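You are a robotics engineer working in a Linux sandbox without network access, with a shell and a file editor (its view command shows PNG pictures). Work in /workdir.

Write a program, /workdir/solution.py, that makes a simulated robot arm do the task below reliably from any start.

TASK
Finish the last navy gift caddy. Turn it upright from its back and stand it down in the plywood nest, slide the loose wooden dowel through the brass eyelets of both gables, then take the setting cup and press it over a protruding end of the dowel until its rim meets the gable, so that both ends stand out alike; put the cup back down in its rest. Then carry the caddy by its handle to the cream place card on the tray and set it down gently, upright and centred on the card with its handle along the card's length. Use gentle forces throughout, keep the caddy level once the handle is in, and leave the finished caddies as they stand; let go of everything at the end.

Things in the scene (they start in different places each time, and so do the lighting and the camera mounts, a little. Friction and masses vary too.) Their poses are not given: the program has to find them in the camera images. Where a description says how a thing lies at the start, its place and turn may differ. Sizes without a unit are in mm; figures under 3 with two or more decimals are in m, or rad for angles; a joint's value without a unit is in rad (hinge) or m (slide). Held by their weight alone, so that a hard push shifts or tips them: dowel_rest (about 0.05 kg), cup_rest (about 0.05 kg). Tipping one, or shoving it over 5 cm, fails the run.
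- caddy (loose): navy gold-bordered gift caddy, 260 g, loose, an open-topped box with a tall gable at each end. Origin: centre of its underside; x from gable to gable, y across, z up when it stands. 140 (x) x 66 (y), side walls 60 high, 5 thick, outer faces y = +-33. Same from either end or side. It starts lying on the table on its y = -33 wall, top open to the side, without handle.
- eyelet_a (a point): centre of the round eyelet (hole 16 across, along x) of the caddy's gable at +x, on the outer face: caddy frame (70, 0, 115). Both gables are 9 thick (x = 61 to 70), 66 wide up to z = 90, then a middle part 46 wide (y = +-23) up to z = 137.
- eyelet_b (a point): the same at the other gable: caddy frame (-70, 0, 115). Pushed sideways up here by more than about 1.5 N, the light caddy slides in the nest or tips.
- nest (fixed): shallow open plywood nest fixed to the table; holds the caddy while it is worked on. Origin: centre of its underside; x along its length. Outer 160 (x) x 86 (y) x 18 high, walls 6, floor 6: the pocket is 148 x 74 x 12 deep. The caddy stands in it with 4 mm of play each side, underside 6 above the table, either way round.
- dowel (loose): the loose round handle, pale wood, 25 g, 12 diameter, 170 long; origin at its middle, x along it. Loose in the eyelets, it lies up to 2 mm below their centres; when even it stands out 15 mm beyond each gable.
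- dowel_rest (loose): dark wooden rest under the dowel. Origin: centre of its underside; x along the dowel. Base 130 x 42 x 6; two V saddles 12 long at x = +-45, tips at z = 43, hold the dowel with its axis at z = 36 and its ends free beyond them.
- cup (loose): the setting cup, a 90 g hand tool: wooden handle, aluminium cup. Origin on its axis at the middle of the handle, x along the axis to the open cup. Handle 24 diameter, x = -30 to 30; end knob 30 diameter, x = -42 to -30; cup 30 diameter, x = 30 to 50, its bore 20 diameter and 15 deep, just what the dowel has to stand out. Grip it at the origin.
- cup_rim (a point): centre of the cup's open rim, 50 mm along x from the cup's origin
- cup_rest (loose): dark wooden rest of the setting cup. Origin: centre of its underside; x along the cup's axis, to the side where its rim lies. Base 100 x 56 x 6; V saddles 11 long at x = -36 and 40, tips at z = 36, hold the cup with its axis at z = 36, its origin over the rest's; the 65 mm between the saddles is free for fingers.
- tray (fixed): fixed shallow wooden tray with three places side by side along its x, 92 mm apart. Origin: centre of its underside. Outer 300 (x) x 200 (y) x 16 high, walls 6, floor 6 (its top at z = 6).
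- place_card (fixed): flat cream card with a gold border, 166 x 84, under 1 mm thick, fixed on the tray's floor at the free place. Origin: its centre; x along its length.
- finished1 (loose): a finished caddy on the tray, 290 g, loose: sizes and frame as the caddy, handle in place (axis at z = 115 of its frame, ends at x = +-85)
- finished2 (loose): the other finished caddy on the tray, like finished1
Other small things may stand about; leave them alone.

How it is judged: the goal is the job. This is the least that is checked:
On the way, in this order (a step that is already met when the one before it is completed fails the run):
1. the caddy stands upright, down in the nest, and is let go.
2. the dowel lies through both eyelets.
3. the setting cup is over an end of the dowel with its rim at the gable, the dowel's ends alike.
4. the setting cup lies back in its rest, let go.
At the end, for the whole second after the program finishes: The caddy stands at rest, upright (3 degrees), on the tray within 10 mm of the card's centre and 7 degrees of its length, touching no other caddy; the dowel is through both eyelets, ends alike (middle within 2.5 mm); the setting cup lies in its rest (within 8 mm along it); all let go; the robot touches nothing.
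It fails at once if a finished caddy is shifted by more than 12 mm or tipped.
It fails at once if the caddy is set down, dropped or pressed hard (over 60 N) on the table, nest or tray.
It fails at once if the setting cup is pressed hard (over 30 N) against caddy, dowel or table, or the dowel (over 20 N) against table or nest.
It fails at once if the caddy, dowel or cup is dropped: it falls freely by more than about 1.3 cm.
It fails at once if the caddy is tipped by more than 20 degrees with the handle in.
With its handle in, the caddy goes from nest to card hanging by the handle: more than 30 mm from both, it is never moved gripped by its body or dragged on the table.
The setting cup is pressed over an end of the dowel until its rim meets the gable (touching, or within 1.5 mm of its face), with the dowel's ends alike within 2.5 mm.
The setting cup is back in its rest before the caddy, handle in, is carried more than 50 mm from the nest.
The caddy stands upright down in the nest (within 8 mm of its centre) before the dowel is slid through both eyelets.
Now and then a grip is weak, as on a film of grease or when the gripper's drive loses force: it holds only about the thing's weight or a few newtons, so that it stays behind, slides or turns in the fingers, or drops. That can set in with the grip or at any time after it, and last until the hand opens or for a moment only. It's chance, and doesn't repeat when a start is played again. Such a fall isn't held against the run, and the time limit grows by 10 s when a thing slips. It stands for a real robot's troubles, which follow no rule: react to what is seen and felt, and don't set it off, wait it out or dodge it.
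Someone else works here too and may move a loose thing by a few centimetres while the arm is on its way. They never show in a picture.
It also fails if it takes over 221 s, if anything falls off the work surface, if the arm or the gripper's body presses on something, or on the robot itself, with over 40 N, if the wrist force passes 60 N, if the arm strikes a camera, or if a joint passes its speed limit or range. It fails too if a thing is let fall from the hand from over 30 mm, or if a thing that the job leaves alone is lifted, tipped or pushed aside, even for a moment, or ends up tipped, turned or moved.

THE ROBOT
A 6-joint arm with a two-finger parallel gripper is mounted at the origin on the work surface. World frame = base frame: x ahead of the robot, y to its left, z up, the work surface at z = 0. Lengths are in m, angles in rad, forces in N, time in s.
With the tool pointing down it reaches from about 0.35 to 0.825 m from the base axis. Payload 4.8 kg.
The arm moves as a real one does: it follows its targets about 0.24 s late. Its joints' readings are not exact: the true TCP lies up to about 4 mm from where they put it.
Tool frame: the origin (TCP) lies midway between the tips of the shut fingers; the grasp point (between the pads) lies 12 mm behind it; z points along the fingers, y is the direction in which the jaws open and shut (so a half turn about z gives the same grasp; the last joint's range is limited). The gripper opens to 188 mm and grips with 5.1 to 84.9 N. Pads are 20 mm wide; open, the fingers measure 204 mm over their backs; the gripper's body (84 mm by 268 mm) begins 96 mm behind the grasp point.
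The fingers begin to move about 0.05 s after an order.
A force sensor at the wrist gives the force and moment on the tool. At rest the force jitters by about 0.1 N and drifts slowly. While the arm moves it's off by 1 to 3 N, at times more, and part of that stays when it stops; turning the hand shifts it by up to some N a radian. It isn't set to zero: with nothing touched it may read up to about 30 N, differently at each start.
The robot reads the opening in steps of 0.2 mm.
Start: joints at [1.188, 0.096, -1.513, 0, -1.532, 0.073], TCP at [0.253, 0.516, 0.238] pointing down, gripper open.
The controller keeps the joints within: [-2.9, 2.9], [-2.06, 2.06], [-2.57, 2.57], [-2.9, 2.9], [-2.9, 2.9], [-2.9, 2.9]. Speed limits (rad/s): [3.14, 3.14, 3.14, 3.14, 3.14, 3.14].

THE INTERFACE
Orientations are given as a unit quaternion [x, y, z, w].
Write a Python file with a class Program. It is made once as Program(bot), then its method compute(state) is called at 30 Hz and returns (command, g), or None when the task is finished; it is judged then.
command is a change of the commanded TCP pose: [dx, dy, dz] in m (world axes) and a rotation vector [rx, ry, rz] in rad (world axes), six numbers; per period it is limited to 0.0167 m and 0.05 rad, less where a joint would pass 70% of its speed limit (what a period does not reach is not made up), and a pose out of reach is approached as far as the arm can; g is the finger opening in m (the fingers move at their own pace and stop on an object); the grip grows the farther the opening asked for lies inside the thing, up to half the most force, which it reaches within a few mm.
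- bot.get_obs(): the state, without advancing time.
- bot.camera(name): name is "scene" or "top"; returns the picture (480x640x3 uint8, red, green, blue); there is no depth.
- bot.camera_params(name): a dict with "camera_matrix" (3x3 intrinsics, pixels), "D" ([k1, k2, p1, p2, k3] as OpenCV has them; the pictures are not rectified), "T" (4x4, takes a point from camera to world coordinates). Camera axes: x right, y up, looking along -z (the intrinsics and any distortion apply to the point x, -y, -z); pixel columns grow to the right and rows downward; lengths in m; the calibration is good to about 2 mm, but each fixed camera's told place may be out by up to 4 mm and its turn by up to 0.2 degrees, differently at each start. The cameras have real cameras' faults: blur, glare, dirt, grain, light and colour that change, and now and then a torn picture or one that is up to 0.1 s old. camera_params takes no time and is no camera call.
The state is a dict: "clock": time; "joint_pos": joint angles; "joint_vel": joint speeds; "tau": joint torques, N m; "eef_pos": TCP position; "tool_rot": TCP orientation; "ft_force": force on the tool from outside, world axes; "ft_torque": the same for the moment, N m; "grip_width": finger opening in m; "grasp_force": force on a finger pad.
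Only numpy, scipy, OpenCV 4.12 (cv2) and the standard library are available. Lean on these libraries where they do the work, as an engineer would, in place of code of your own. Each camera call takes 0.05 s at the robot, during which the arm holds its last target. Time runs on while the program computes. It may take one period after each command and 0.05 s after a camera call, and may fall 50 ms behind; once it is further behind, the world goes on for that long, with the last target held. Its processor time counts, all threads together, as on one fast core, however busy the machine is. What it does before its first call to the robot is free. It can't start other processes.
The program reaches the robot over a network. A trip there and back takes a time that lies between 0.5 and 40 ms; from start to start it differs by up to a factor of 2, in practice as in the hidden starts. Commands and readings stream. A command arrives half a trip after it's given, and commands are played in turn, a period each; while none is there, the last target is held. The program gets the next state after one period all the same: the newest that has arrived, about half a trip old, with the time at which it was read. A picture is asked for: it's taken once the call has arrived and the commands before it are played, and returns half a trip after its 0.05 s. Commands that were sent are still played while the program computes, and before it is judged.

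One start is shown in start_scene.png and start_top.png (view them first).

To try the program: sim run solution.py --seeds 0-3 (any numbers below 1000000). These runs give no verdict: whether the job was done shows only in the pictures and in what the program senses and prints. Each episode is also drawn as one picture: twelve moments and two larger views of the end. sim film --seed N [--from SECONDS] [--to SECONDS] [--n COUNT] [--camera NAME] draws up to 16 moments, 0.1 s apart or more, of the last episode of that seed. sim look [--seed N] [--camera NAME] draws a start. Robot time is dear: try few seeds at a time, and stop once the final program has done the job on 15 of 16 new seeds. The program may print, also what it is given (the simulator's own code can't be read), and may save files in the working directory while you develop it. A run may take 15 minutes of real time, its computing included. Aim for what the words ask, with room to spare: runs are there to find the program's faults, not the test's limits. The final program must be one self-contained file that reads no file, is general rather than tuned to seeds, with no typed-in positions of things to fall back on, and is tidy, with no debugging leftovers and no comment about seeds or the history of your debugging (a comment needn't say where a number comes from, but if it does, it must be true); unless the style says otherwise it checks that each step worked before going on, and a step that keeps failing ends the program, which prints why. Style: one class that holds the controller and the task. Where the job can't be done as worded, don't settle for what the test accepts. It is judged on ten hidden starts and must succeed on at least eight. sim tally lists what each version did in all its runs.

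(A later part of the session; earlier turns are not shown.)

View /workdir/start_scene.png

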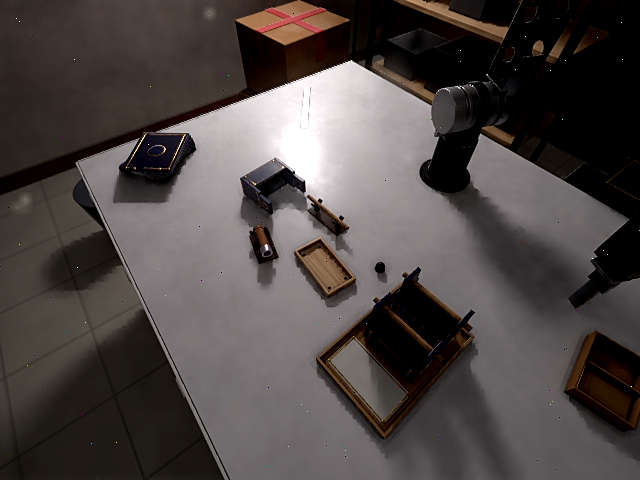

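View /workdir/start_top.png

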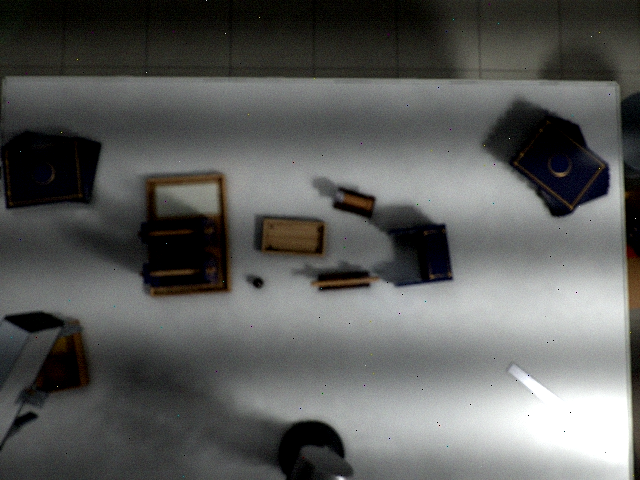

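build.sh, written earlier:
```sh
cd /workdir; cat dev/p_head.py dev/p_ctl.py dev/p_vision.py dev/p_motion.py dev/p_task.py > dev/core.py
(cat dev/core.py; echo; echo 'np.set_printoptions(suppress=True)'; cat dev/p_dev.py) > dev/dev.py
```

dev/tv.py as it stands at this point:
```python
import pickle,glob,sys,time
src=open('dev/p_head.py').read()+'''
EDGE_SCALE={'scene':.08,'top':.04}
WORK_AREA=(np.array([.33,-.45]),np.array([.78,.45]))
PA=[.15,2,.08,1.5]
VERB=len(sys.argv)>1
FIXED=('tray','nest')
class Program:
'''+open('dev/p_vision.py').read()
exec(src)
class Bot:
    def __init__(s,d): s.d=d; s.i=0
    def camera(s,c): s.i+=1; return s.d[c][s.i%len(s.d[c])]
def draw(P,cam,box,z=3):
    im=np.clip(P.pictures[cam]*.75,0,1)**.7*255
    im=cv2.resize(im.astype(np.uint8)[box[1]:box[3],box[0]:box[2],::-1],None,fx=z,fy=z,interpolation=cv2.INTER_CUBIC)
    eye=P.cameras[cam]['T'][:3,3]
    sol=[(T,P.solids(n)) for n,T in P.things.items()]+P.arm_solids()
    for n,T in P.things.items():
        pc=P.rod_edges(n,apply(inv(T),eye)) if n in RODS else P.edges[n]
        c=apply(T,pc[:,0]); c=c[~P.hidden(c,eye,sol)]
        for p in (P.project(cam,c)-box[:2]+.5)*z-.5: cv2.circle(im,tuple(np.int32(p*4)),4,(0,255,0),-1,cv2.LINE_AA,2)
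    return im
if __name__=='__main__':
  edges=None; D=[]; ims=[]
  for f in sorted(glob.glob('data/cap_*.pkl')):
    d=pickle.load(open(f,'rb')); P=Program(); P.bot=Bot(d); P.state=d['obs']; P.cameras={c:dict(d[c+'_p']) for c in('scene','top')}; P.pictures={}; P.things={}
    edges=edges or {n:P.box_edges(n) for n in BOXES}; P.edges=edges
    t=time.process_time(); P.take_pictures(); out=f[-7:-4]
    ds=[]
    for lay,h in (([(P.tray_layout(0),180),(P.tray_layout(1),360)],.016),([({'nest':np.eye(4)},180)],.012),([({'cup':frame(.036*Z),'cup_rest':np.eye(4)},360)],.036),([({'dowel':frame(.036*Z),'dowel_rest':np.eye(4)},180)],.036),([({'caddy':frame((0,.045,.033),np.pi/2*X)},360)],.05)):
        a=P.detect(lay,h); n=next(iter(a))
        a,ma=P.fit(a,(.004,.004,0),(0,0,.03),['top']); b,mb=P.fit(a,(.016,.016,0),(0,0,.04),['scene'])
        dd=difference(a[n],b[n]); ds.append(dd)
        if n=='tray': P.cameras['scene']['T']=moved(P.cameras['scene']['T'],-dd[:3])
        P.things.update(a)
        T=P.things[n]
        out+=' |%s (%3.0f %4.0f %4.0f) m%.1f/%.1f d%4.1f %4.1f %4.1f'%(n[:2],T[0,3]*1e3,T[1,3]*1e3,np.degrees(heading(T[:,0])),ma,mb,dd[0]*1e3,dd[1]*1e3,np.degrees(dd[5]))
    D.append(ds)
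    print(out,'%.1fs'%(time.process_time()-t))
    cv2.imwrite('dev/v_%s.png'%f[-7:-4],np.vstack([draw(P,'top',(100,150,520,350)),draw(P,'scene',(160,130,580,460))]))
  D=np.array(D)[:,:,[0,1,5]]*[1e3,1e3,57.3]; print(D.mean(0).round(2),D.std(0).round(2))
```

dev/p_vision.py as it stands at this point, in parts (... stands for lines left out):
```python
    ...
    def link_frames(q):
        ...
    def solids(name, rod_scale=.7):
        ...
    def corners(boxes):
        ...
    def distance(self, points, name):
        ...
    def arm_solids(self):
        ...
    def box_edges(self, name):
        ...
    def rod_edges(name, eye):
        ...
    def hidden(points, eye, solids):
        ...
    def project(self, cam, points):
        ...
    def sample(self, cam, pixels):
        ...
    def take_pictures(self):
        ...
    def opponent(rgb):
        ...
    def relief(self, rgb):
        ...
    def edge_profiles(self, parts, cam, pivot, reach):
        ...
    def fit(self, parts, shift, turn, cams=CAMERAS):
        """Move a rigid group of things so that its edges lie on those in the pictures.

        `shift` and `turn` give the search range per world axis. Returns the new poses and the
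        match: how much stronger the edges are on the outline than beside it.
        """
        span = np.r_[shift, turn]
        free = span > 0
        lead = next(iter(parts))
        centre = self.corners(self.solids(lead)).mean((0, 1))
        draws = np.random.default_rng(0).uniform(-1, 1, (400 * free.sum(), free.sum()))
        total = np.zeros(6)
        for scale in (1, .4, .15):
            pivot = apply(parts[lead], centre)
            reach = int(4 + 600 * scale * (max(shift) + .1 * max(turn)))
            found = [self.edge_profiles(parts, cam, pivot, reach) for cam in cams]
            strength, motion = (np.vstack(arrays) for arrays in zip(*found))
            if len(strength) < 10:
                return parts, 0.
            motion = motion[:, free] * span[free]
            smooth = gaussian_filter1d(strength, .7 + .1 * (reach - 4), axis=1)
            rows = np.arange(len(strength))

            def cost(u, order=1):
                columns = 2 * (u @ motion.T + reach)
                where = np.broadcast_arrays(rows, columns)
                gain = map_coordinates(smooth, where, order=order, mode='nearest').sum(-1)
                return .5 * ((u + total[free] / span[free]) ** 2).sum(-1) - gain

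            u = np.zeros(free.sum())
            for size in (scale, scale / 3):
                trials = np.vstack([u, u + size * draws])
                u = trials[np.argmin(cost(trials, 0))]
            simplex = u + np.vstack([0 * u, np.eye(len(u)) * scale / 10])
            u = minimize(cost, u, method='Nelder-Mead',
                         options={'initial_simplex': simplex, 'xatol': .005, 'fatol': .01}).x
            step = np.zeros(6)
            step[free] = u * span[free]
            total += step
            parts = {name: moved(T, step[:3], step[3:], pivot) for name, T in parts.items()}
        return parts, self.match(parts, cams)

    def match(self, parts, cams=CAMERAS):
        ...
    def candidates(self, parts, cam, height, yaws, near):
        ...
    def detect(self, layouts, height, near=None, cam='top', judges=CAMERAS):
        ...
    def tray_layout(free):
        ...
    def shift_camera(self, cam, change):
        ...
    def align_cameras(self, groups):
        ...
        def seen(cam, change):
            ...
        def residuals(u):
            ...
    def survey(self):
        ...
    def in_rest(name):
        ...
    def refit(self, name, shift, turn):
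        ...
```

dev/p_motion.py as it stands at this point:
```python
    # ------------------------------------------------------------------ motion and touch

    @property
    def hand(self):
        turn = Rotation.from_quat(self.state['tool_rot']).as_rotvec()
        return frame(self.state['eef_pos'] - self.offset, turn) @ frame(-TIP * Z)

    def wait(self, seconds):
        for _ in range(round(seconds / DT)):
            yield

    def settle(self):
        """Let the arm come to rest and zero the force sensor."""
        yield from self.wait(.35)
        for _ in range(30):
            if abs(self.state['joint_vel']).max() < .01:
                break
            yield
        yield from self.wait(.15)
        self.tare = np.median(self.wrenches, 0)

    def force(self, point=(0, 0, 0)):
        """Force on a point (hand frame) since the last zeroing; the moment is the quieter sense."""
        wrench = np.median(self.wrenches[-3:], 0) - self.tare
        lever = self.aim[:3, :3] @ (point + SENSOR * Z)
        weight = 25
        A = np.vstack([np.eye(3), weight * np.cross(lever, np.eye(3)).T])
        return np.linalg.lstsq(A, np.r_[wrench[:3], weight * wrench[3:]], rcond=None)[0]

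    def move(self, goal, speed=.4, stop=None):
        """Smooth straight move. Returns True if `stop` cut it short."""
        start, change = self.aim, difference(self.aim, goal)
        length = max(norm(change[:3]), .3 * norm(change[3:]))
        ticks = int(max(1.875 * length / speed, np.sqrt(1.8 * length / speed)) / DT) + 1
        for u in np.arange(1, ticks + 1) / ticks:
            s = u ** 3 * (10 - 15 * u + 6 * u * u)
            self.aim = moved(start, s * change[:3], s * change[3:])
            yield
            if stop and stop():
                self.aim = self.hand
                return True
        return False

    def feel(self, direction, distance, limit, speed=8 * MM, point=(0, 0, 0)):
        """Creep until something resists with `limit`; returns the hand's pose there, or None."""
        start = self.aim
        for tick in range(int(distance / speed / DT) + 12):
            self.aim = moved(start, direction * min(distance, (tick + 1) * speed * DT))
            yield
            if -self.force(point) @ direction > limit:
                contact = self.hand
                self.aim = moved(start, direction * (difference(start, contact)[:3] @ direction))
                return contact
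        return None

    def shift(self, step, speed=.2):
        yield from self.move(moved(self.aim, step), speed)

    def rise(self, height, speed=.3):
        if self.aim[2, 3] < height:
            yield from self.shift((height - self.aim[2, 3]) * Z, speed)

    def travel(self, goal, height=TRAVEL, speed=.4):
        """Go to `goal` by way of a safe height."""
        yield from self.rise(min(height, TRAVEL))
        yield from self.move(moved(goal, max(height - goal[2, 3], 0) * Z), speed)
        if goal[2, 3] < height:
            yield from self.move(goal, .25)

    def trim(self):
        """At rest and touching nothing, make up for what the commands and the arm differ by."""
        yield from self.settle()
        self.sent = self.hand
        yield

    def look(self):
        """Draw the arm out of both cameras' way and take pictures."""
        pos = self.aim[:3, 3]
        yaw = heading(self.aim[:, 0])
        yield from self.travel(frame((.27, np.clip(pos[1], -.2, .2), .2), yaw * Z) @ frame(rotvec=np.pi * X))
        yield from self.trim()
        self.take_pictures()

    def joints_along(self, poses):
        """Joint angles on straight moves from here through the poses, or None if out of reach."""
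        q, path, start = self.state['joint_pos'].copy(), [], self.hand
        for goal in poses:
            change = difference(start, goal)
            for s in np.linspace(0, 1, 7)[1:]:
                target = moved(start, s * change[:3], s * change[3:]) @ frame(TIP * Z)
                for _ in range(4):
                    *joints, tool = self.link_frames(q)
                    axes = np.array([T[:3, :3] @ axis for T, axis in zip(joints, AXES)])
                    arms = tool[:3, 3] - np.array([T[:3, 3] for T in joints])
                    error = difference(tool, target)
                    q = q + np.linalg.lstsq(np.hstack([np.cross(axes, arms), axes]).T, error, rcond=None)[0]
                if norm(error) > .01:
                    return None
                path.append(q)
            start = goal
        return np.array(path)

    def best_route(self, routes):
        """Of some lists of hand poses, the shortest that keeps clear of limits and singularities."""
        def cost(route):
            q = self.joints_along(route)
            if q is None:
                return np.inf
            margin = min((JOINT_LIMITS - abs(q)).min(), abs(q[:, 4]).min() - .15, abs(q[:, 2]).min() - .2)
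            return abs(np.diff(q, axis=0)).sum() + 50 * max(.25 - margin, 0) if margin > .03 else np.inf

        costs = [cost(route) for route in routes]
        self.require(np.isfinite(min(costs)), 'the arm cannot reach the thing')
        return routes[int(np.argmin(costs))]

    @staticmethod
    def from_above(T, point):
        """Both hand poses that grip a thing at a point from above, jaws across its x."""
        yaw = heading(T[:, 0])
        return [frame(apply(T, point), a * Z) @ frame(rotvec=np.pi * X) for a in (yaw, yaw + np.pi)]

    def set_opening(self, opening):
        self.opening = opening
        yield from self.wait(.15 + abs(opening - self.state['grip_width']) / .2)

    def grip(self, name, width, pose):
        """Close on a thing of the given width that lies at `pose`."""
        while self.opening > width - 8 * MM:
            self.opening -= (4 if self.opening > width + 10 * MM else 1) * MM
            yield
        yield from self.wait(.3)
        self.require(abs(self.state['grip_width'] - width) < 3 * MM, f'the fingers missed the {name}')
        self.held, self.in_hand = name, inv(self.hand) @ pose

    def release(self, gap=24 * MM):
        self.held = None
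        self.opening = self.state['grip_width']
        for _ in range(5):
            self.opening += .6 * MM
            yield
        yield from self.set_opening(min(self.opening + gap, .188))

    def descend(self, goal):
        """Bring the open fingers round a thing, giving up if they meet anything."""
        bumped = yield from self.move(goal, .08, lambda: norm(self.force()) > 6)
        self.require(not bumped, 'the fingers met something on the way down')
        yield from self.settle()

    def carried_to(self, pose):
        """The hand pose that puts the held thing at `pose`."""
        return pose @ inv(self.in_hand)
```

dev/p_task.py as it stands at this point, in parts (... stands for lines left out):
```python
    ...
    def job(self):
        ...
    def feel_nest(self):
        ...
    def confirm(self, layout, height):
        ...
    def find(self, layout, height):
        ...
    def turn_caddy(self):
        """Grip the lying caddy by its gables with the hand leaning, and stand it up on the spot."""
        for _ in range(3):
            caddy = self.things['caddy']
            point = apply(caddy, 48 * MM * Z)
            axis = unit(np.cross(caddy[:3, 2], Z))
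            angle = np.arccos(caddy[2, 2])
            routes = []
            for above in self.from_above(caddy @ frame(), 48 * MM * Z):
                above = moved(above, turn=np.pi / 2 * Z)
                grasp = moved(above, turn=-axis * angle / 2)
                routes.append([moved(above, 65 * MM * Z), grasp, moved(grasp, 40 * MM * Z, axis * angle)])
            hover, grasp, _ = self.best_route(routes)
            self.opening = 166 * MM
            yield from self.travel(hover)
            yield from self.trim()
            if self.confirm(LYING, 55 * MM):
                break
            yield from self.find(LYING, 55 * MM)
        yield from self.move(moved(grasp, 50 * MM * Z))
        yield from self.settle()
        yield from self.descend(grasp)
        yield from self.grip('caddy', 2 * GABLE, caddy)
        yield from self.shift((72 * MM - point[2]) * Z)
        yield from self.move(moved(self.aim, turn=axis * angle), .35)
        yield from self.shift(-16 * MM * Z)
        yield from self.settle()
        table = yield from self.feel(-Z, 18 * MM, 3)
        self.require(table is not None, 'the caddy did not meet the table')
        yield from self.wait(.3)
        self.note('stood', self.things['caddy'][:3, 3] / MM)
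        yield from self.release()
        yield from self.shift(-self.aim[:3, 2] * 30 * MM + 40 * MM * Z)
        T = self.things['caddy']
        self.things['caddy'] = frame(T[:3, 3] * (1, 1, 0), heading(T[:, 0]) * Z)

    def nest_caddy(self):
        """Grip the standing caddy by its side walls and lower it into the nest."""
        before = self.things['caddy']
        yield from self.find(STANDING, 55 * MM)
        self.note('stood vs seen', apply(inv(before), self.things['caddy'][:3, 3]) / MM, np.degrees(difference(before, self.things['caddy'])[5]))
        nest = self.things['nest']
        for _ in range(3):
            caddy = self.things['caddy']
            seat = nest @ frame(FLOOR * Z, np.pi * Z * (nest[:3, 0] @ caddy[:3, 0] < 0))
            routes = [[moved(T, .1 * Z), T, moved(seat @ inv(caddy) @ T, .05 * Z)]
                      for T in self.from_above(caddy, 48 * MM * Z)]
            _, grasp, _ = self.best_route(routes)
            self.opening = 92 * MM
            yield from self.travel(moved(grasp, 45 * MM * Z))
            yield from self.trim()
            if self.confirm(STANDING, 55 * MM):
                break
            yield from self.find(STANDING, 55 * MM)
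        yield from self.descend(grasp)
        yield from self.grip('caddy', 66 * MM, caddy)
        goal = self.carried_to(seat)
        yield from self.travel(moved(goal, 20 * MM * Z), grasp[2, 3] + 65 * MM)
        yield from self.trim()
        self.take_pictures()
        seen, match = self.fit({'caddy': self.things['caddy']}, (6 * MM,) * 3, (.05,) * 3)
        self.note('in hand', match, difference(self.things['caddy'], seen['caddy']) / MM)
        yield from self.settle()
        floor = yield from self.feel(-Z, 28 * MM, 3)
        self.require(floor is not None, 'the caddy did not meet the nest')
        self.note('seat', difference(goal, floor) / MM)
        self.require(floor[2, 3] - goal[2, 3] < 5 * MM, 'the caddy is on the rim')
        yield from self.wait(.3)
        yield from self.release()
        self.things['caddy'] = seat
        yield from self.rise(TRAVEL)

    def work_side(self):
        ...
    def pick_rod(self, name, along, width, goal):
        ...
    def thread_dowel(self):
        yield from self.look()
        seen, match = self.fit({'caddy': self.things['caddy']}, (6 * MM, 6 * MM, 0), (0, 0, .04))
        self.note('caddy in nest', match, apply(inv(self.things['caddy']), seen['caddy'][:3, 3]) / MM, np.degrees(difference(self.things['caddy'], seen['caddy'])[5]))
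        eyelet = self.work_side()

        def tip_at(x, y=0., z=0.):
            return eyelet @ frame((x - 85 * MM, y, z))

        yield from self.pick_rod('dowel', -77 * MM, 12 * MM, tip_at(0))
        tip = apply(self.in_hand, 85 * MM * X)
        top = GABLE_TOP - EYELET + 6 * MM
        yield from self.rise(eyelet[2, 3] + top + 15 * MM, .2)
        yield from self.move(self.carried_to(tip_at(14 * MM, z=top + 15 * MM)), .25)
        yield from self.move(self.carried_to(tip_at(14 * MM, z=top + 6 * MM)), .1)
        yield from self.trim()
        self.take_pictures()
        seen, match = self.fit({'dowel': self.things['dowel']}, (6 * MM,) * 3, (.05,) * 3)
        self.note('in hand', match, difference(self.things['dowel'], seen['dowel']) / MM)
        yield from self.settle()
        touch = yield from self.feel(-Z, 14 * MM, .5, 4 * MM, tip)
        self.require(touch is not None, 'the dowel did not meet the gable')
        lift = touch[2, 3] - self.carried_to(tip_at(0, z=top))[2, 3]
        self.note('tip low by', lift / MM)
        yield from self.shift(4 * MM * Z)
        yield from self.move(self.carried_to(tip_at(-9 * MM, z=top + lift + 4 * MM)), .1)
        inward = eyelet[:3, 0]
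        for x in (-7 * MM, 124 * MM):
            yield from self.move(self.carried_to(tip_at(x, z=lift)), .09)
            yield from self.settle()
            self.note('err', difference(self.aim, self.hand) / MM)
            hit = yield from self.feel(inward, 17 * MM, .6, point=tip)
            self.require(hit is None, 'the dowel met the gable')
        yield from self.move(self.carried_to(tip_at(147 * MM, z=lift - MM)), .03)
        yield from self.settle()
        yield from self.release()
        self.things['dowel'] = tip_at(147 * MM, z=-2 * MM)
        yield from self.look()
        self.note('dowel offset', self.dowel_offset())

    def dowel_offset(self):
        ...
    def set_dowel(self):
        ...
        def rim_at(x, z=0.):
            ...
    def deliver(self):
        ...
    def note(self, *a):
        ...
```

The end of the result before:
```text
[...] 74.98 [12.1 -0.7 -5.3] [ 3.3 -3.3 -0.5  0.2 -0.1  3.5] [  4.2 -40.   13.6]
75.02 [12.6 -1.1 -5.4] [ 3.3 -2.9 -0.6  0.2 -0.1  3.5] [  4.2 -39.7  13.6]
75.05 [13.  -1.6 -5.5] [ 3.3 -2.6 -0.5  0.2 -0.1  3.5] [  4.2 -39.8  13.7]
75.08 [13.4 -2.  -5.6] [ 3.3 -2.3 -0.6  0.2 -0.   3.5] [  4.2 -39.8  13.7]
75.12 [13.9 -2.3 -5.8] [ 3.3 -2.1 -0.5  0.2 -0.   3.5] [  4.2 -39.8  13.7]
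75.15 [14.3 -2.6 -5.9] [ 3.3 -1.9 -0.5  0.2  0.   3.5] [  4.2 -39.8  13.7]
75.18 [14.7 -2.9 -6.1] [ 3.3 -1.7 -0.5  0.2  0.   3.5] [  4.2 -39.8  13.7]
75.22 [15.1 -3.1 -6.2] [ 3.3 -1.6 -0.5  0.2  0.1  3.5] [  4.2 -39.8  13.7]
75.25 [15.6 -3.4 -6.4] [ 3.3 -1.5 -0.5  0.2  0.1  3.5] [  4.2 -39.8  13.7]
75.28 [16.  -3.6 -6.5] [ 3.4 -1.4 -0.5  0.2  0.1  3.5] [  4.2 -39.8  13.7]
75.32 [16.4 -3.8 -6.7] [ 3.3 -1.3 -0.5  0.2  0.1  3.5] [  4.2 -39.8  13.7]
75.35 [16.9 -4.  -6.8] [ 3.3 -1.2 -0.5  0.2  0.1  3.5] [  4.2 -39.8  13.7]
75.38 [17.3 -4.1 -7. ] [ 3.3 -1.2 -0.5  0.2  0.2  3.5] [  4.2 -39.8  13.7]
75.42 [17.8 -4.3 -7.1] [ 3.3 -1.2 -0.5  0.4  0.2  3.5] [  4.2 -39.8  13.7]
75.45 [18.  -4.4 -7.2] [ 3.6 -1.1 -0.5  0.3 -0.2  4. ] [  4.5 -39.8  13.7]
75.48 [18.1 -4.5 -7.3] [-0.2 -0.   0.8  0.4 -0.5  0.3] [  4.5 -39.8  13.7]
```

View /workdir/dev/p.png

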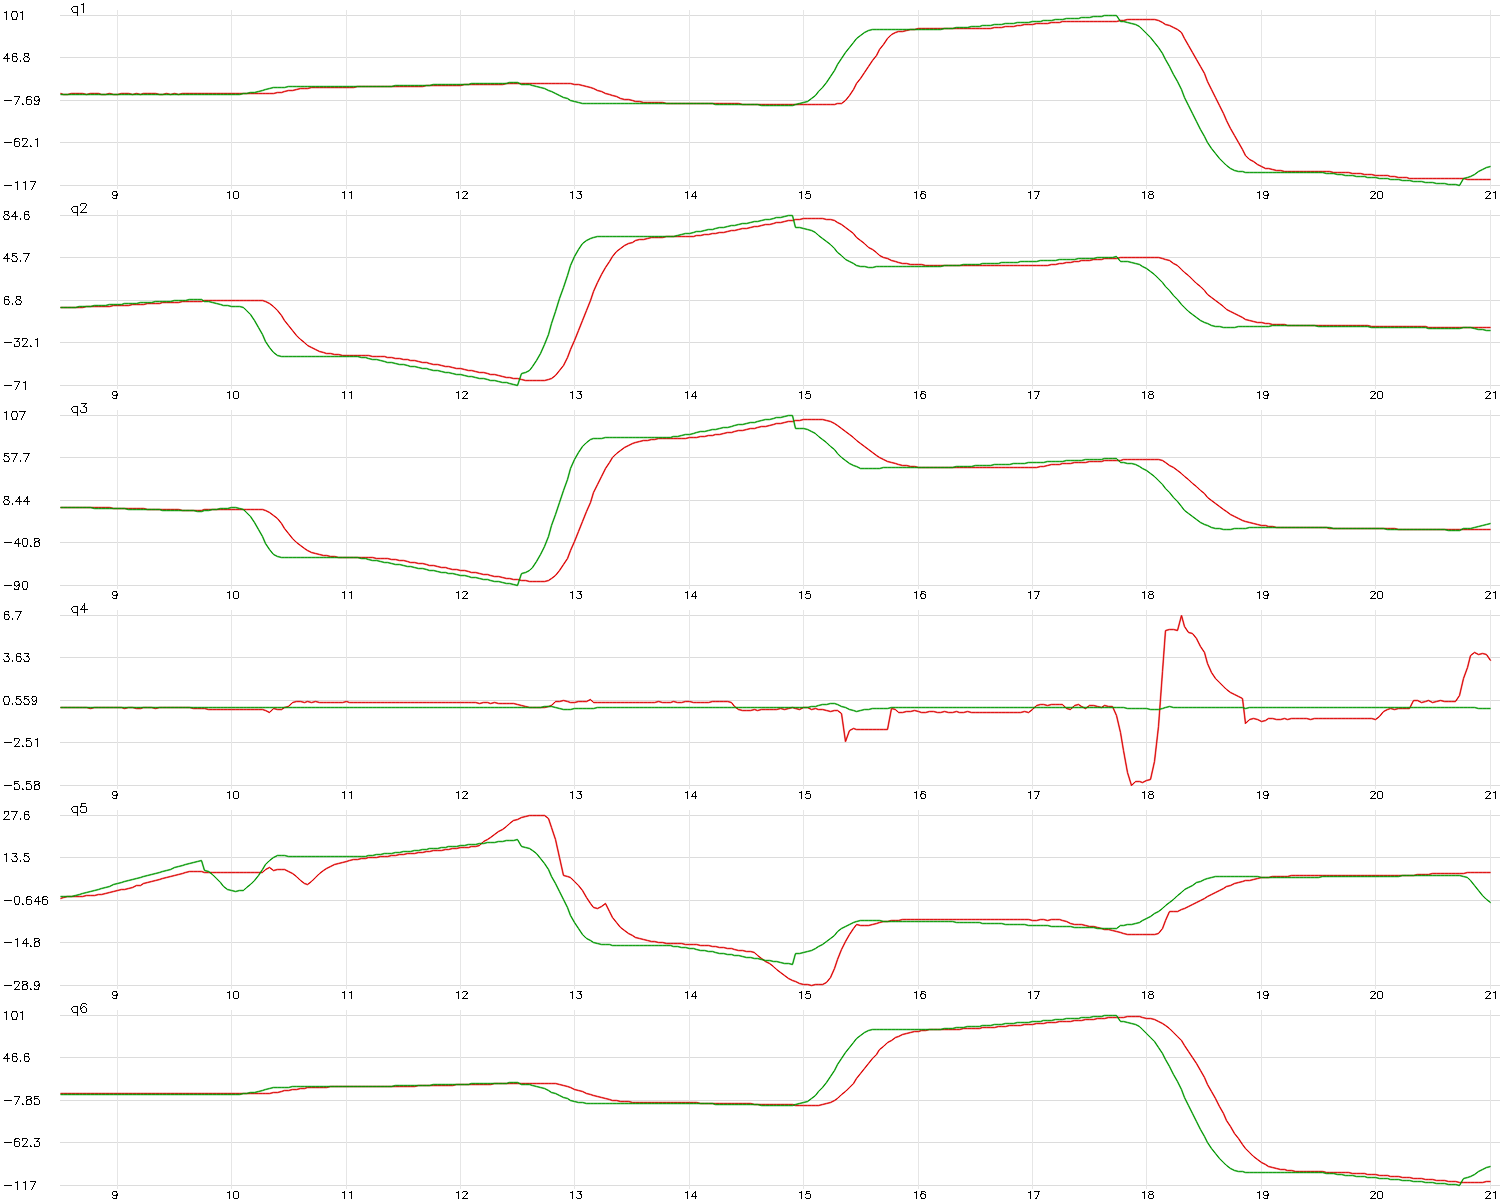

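```bash
cd /workdir; python3 - <<'E'
s=open('dev/p_vision.py').read()
s=s.replace('''            smooth = gaussian_filter1d(strength, .7 + .1 * (reach - 4), axis=1)
''','''            smooth = gaussian_filter1d(np.repeat(strength, 5, 1), 4 + .5 * (reach - 4), axis=1)
''').replace("columns = 2 * (u @ motion.T + reach)","columns = 10 * (u @ motion.T + reach) + 2")
open('dev/p_vision.py','w').write(s)
s=open('dev/p_motion.py').read()
a=s.index("    def feel("); b=s.index("    def shift(")
s=s[:a]+'''    def feel(self, direction, distance, limit, speed=8 * MM, point=(0, 0, 0)):
        """Creep until a point of the hand meets a force of `limit`; returns the pose there, or None.

        `speed` may be a function of the way gone. Sticking joints pull the point off its line,
        so the aim leans against that. The way gone and the force are kept in `self.trace`.
        """
        start, gone, spare = self.aim, 0., 12
        self.trace = []
        while spare:
            gone = min(distance, gone + DT * (speed(gone) if callable(speed) else speed))
            spare -= gone == distance
            way = apply(self.hand, point) - apply(start, point)
            astray = np.clip(way - direction * (way @ direction), -3 * MM, 3 * MM)
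            self.aim = moved(start, direction * gone - astray)
            self.trace.append((way @ direction, -self.force(point) @ direction))
            if self.trace[-1][1] > limit:
                self.aim = moved(start, direction * (way @ direction))
                return self.hand
            yield
        self.aim = moved(start, direction * distance)
        return None

'''+s[b:]
open('dev/p_motion.py','w').write(s)
s=open('dev/p_task.py').read()
a=s.index("        touch = yield from self.feel(-Z, 14 * MM, .5"); b=s.index("        yield from self.release()\n        self.things['dowel'] = tip_at")
s=s[:a]+'''        touch = yield from self.feel(-Z, 16 * MM, .6, 5 * MM, tip)
        self.require(touch is not None, 'the dowel did not meet the gable')
        way, force = np.transpose(self.trace)
        bends = np.arange(0, 5 * MM, .1 * MM) + .2 * MM
        misfit = [np.linalg.lstsq(np.c_[np.maximum(way - way[-1] + b, 0), np.ones_like(way)], force, rcond=None)[1].sum() for b in bends]
        bend = bends[np.argmin(misfit)]
        lift = touch[2, 3] + bend - self.carried_to(tip_at(0, z=top))[2, 3]
        self.note('tip low by', lift / MM, 'bend', bend / MM)
        yield from self.shift((bend + 5 * MM) * Z)
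        yield from self.wait(.25)
        yield from self.move(self.carried_to(tip_at(-20 * MM, z=top + lift + 5 * MM)), .1)
        inward = eyelet[:3, 0]
        yield from self.move(self.carried_to(tip_at(-20 * MM, z=lift)), .1)
        yield from self.move(self.carried_to(tip_at(-8 * MM, z=lift)), .05)
        yield from self.settle()
        hit = yield from self.feel(inward, 155 * MM, .7,
                                   lambda s: np.interp(s / MM, (16, 30, 115, 132, 146, 150), (9, 45, 45, 9, 9, 15)) * MM, tip)
        self.note('thread', np.max(self.trace, 0) * (1e3, 1))
        self.require(hit is None, 'the dowel met the gable')
'''+s[b:]
open('dev/p_task.py','w').write(s)
E
sh dev/build.sh; sim run dev/dev.py --seeds 1-3
```

```text
seed 1: ran (48.44 s, 4.19 s of it while the program computed)
  peaks (forces smoothed over 0.04 s; joint_speed as a share of its limit): {'wrist_N': 25.16, 'joint_speed': 0.51}
  printed:
    id 24564
      15.3 room 28.82
      21.1 room 64.33
      21.1 offset [ 2.54 -2.57  2.95]
      25.8 confirm caddy 0.65 0.65 [-0.35 -0.18] -0.14
      35.6 stood [ 511.36 -331.03   20.85]
      39.5 stood vs seen [0.24 8.17 0.  ] -1.18
      44.0 confirm caddy 0.41 0.4 [-2.38 -2.66] 0.99
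    Stopped: the fingers missed the caddy.
seed 2: ran (136.41 s, 5.89 s of it while the program computed)
  peaks (forces smoothed over 0.04 s; joint_speed as a share of its limit): {'wrist_N': 9.96, 'joint_speed': 0.44}; upsets: ['caddy was moved 19 mm at 24.7 s']
  printed:
    id 6215
      16.1 room 28.8
      22.2 room 64.34
      22.2 offset [ 0.19 -0.02  2.87]
      26.4 confirm caddy 0.74 0.74 [17.37 -8.12] 0.06
      33.7 confirm caddy 0.79 0.79 [1.02 0.62] 0.33
      44.8 stood [ 549.61 -346.38   -1.89]
      48.9 stood vs seen [ 1.46 -0.31  0.  ] 0.06
      53.1 confirm caddy 0.62 0.62 [-0.08  0.28] 0.36
      59.8 in hand 0.53 [ -1.1   -1.96  -1.24 -10.43  12.14 -13.49]
      63.5 seat [ 0.04 -0.2  -0.16  0.08  0.35  3.26]
      67.3 caddy in nest 0.65 [-1.11 -0.93  0.  ] -0.06
      70.4 confirm dowel 0.94 0.93 [ 0.23 -0.3 ] -0.01
      76.5 in hand 1.08 [-1.05 -3.04 -2.18 -7.31 -3.27 -2.16]
      78.9 tip low by 1.15 bend 2.2
      89.8 thread [154.72   0.45]
      93.0 dowel offset (0.8635800601764363, array([-7.9291388 ,  0.49763438,  0.        ]))
      96.8 confirm cup 0.91 0.91 [-0.09 -0.64] 0.09
     102.1 in hand 1.06 [-0.45 -2.68  0.29 -3.2  -1.37  2.45]
     106.5 rim at [ 2.05  0.02 -2.04]
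     107.2 press [-0.11 -0.99  0.06]
     111.8 cup down [-1.22 -0.12 -0.48  0.06  4.83 -0.28]
     115.9 dowel offset (0.9312426938237021, array([-0.28606597,  0.52946518,  0.        ]))
     115.9 cup 0.53 [-0.69 -0.   35.87]
     132.0 down True [-0.06 -0.01  2.71]
     134.8 placed [ 0.49 -5.21  0.  ] 3.44
seed 3: ran (135.89 s, 5.81 s of it while the program computed)
  peaks (forces smoothed over 0.04 s; joint_speed as a share of its limit): {'wrist_N': 11.12, 'joint_speed': 0.62}; upsets: ['caddy was moved 25 mm at 24.3 s']
  printed:
    id 76024
      15.6 room 28.81
      22.0 room 64.34
      22.0 offset [0.47 1.45 2.73]
      26.5 confirm caddy 0.69 0.69 [-12.37  22.86] -0.14
      33.2 confirm caddy 0.73 0.73 [-0.26  0.6 ] -0.2
      44.3 stood [ 501.78 -319.78   -0.64]
      48.2 stood vs seen [ 0.56 -0.21  0.  ] -0.28
      52.6 confirm caddy 0.98 0.98 [ 0.13 -0.03] 0.38
      59.5 in hand 0.42 [  4.38   3.1   -9.65  43.08 -52.41  -3.11]
      63.0 seat [ 0.06 -0.23  0.13  0.79  0.52  3.48]
      66.7 caddy in nest 0.52 [-1.24 -0.27  0.  ] 0.02
      70.1 confirm dowel 0.86 0.86 [-0.25 -0.58] 0.39
      76.1 in hand 0.73 [-0.17 -0.97  0.02  0.38  0.13 -4.25]
      78.4 tip low by 0.55 bend 1.2
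      89.3 thread [154.65   0.39]
      92.3 dowel offset (0.8613185381673687, array([-8.62342229,  0.57309012,  0.        ]))
      96.3 confirm cup 0.87 0.85 [-0.01 -0.01] 0.0
     101.8 in hand 0.93 [ -0.83  -1.94   0.1  -17.84   3.04   5.57]
     106.3 rim at [ 1.88  0.43 -2.53]
     107.0 press [ 0.01 -0.82 -0.06]
     112.1 cup down [-0.33 -0.21 -0.48  0.39  2.07 -0.54]
     116.4 dowel offset (0.933958539838091, array([-0.14217488,  0.50378519,  0.        ]))
     116.4 cup 0.49 [-0.95  1.04 35.91]
     131.1 down True [ 0.02 -0.02 -0.04]
     134.2 placed [-10.17  -4.23   0.  ] -3.29
seed 1 drawn, picture: /workdir/pics/film_30_1.png
seed 2 drawn, picture: /workdir/pics/film_30_2.png
seed 3 drawn, picture: /workdir/pics/film_30_3.png
3 run
```

View /workdir/pics/film_30_3.png

```bash
cd /workdir; python3 dev/ld.py 76024 pic 59 116 134; cp dev/p.png dev/p2.png; python3 dev/ld.py 24564 25 37; sim film --seed 1 --from 28 --to 38 --n 16
```

View /workdir/dev/p.png

View /workdir/dev/p2.png

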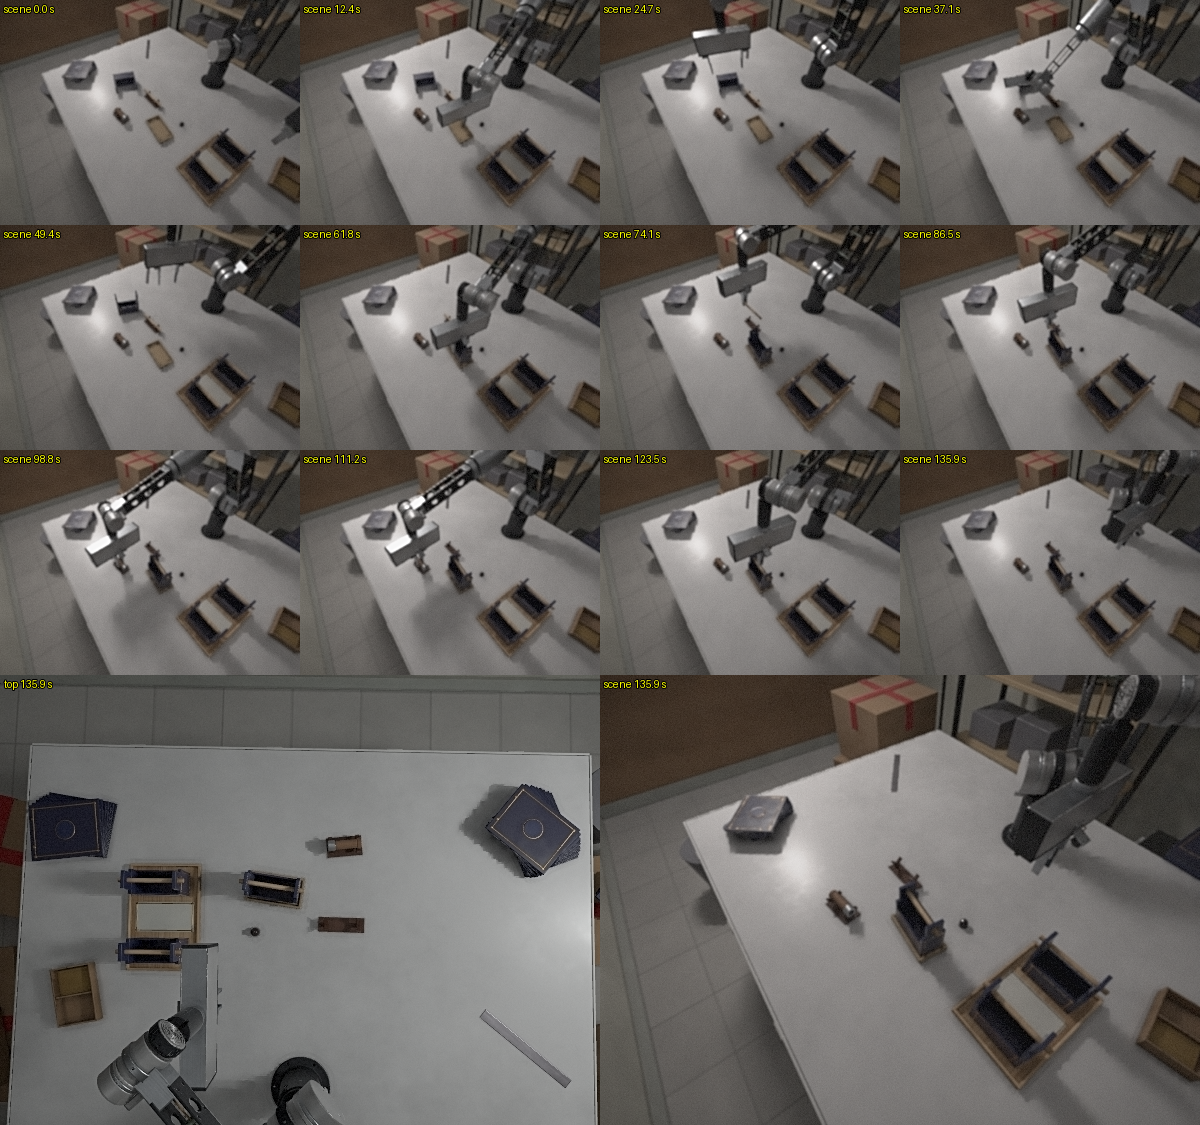

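```text
[0.0, 26.5, 29.9, 33.2, 48.2, 52.6, 59.5, 66.7, 70.1, 76.1, 92.3, 96.3, 101.8, 116.4, 134.2]
picture: /workdir/pics/part_0_1.png
```

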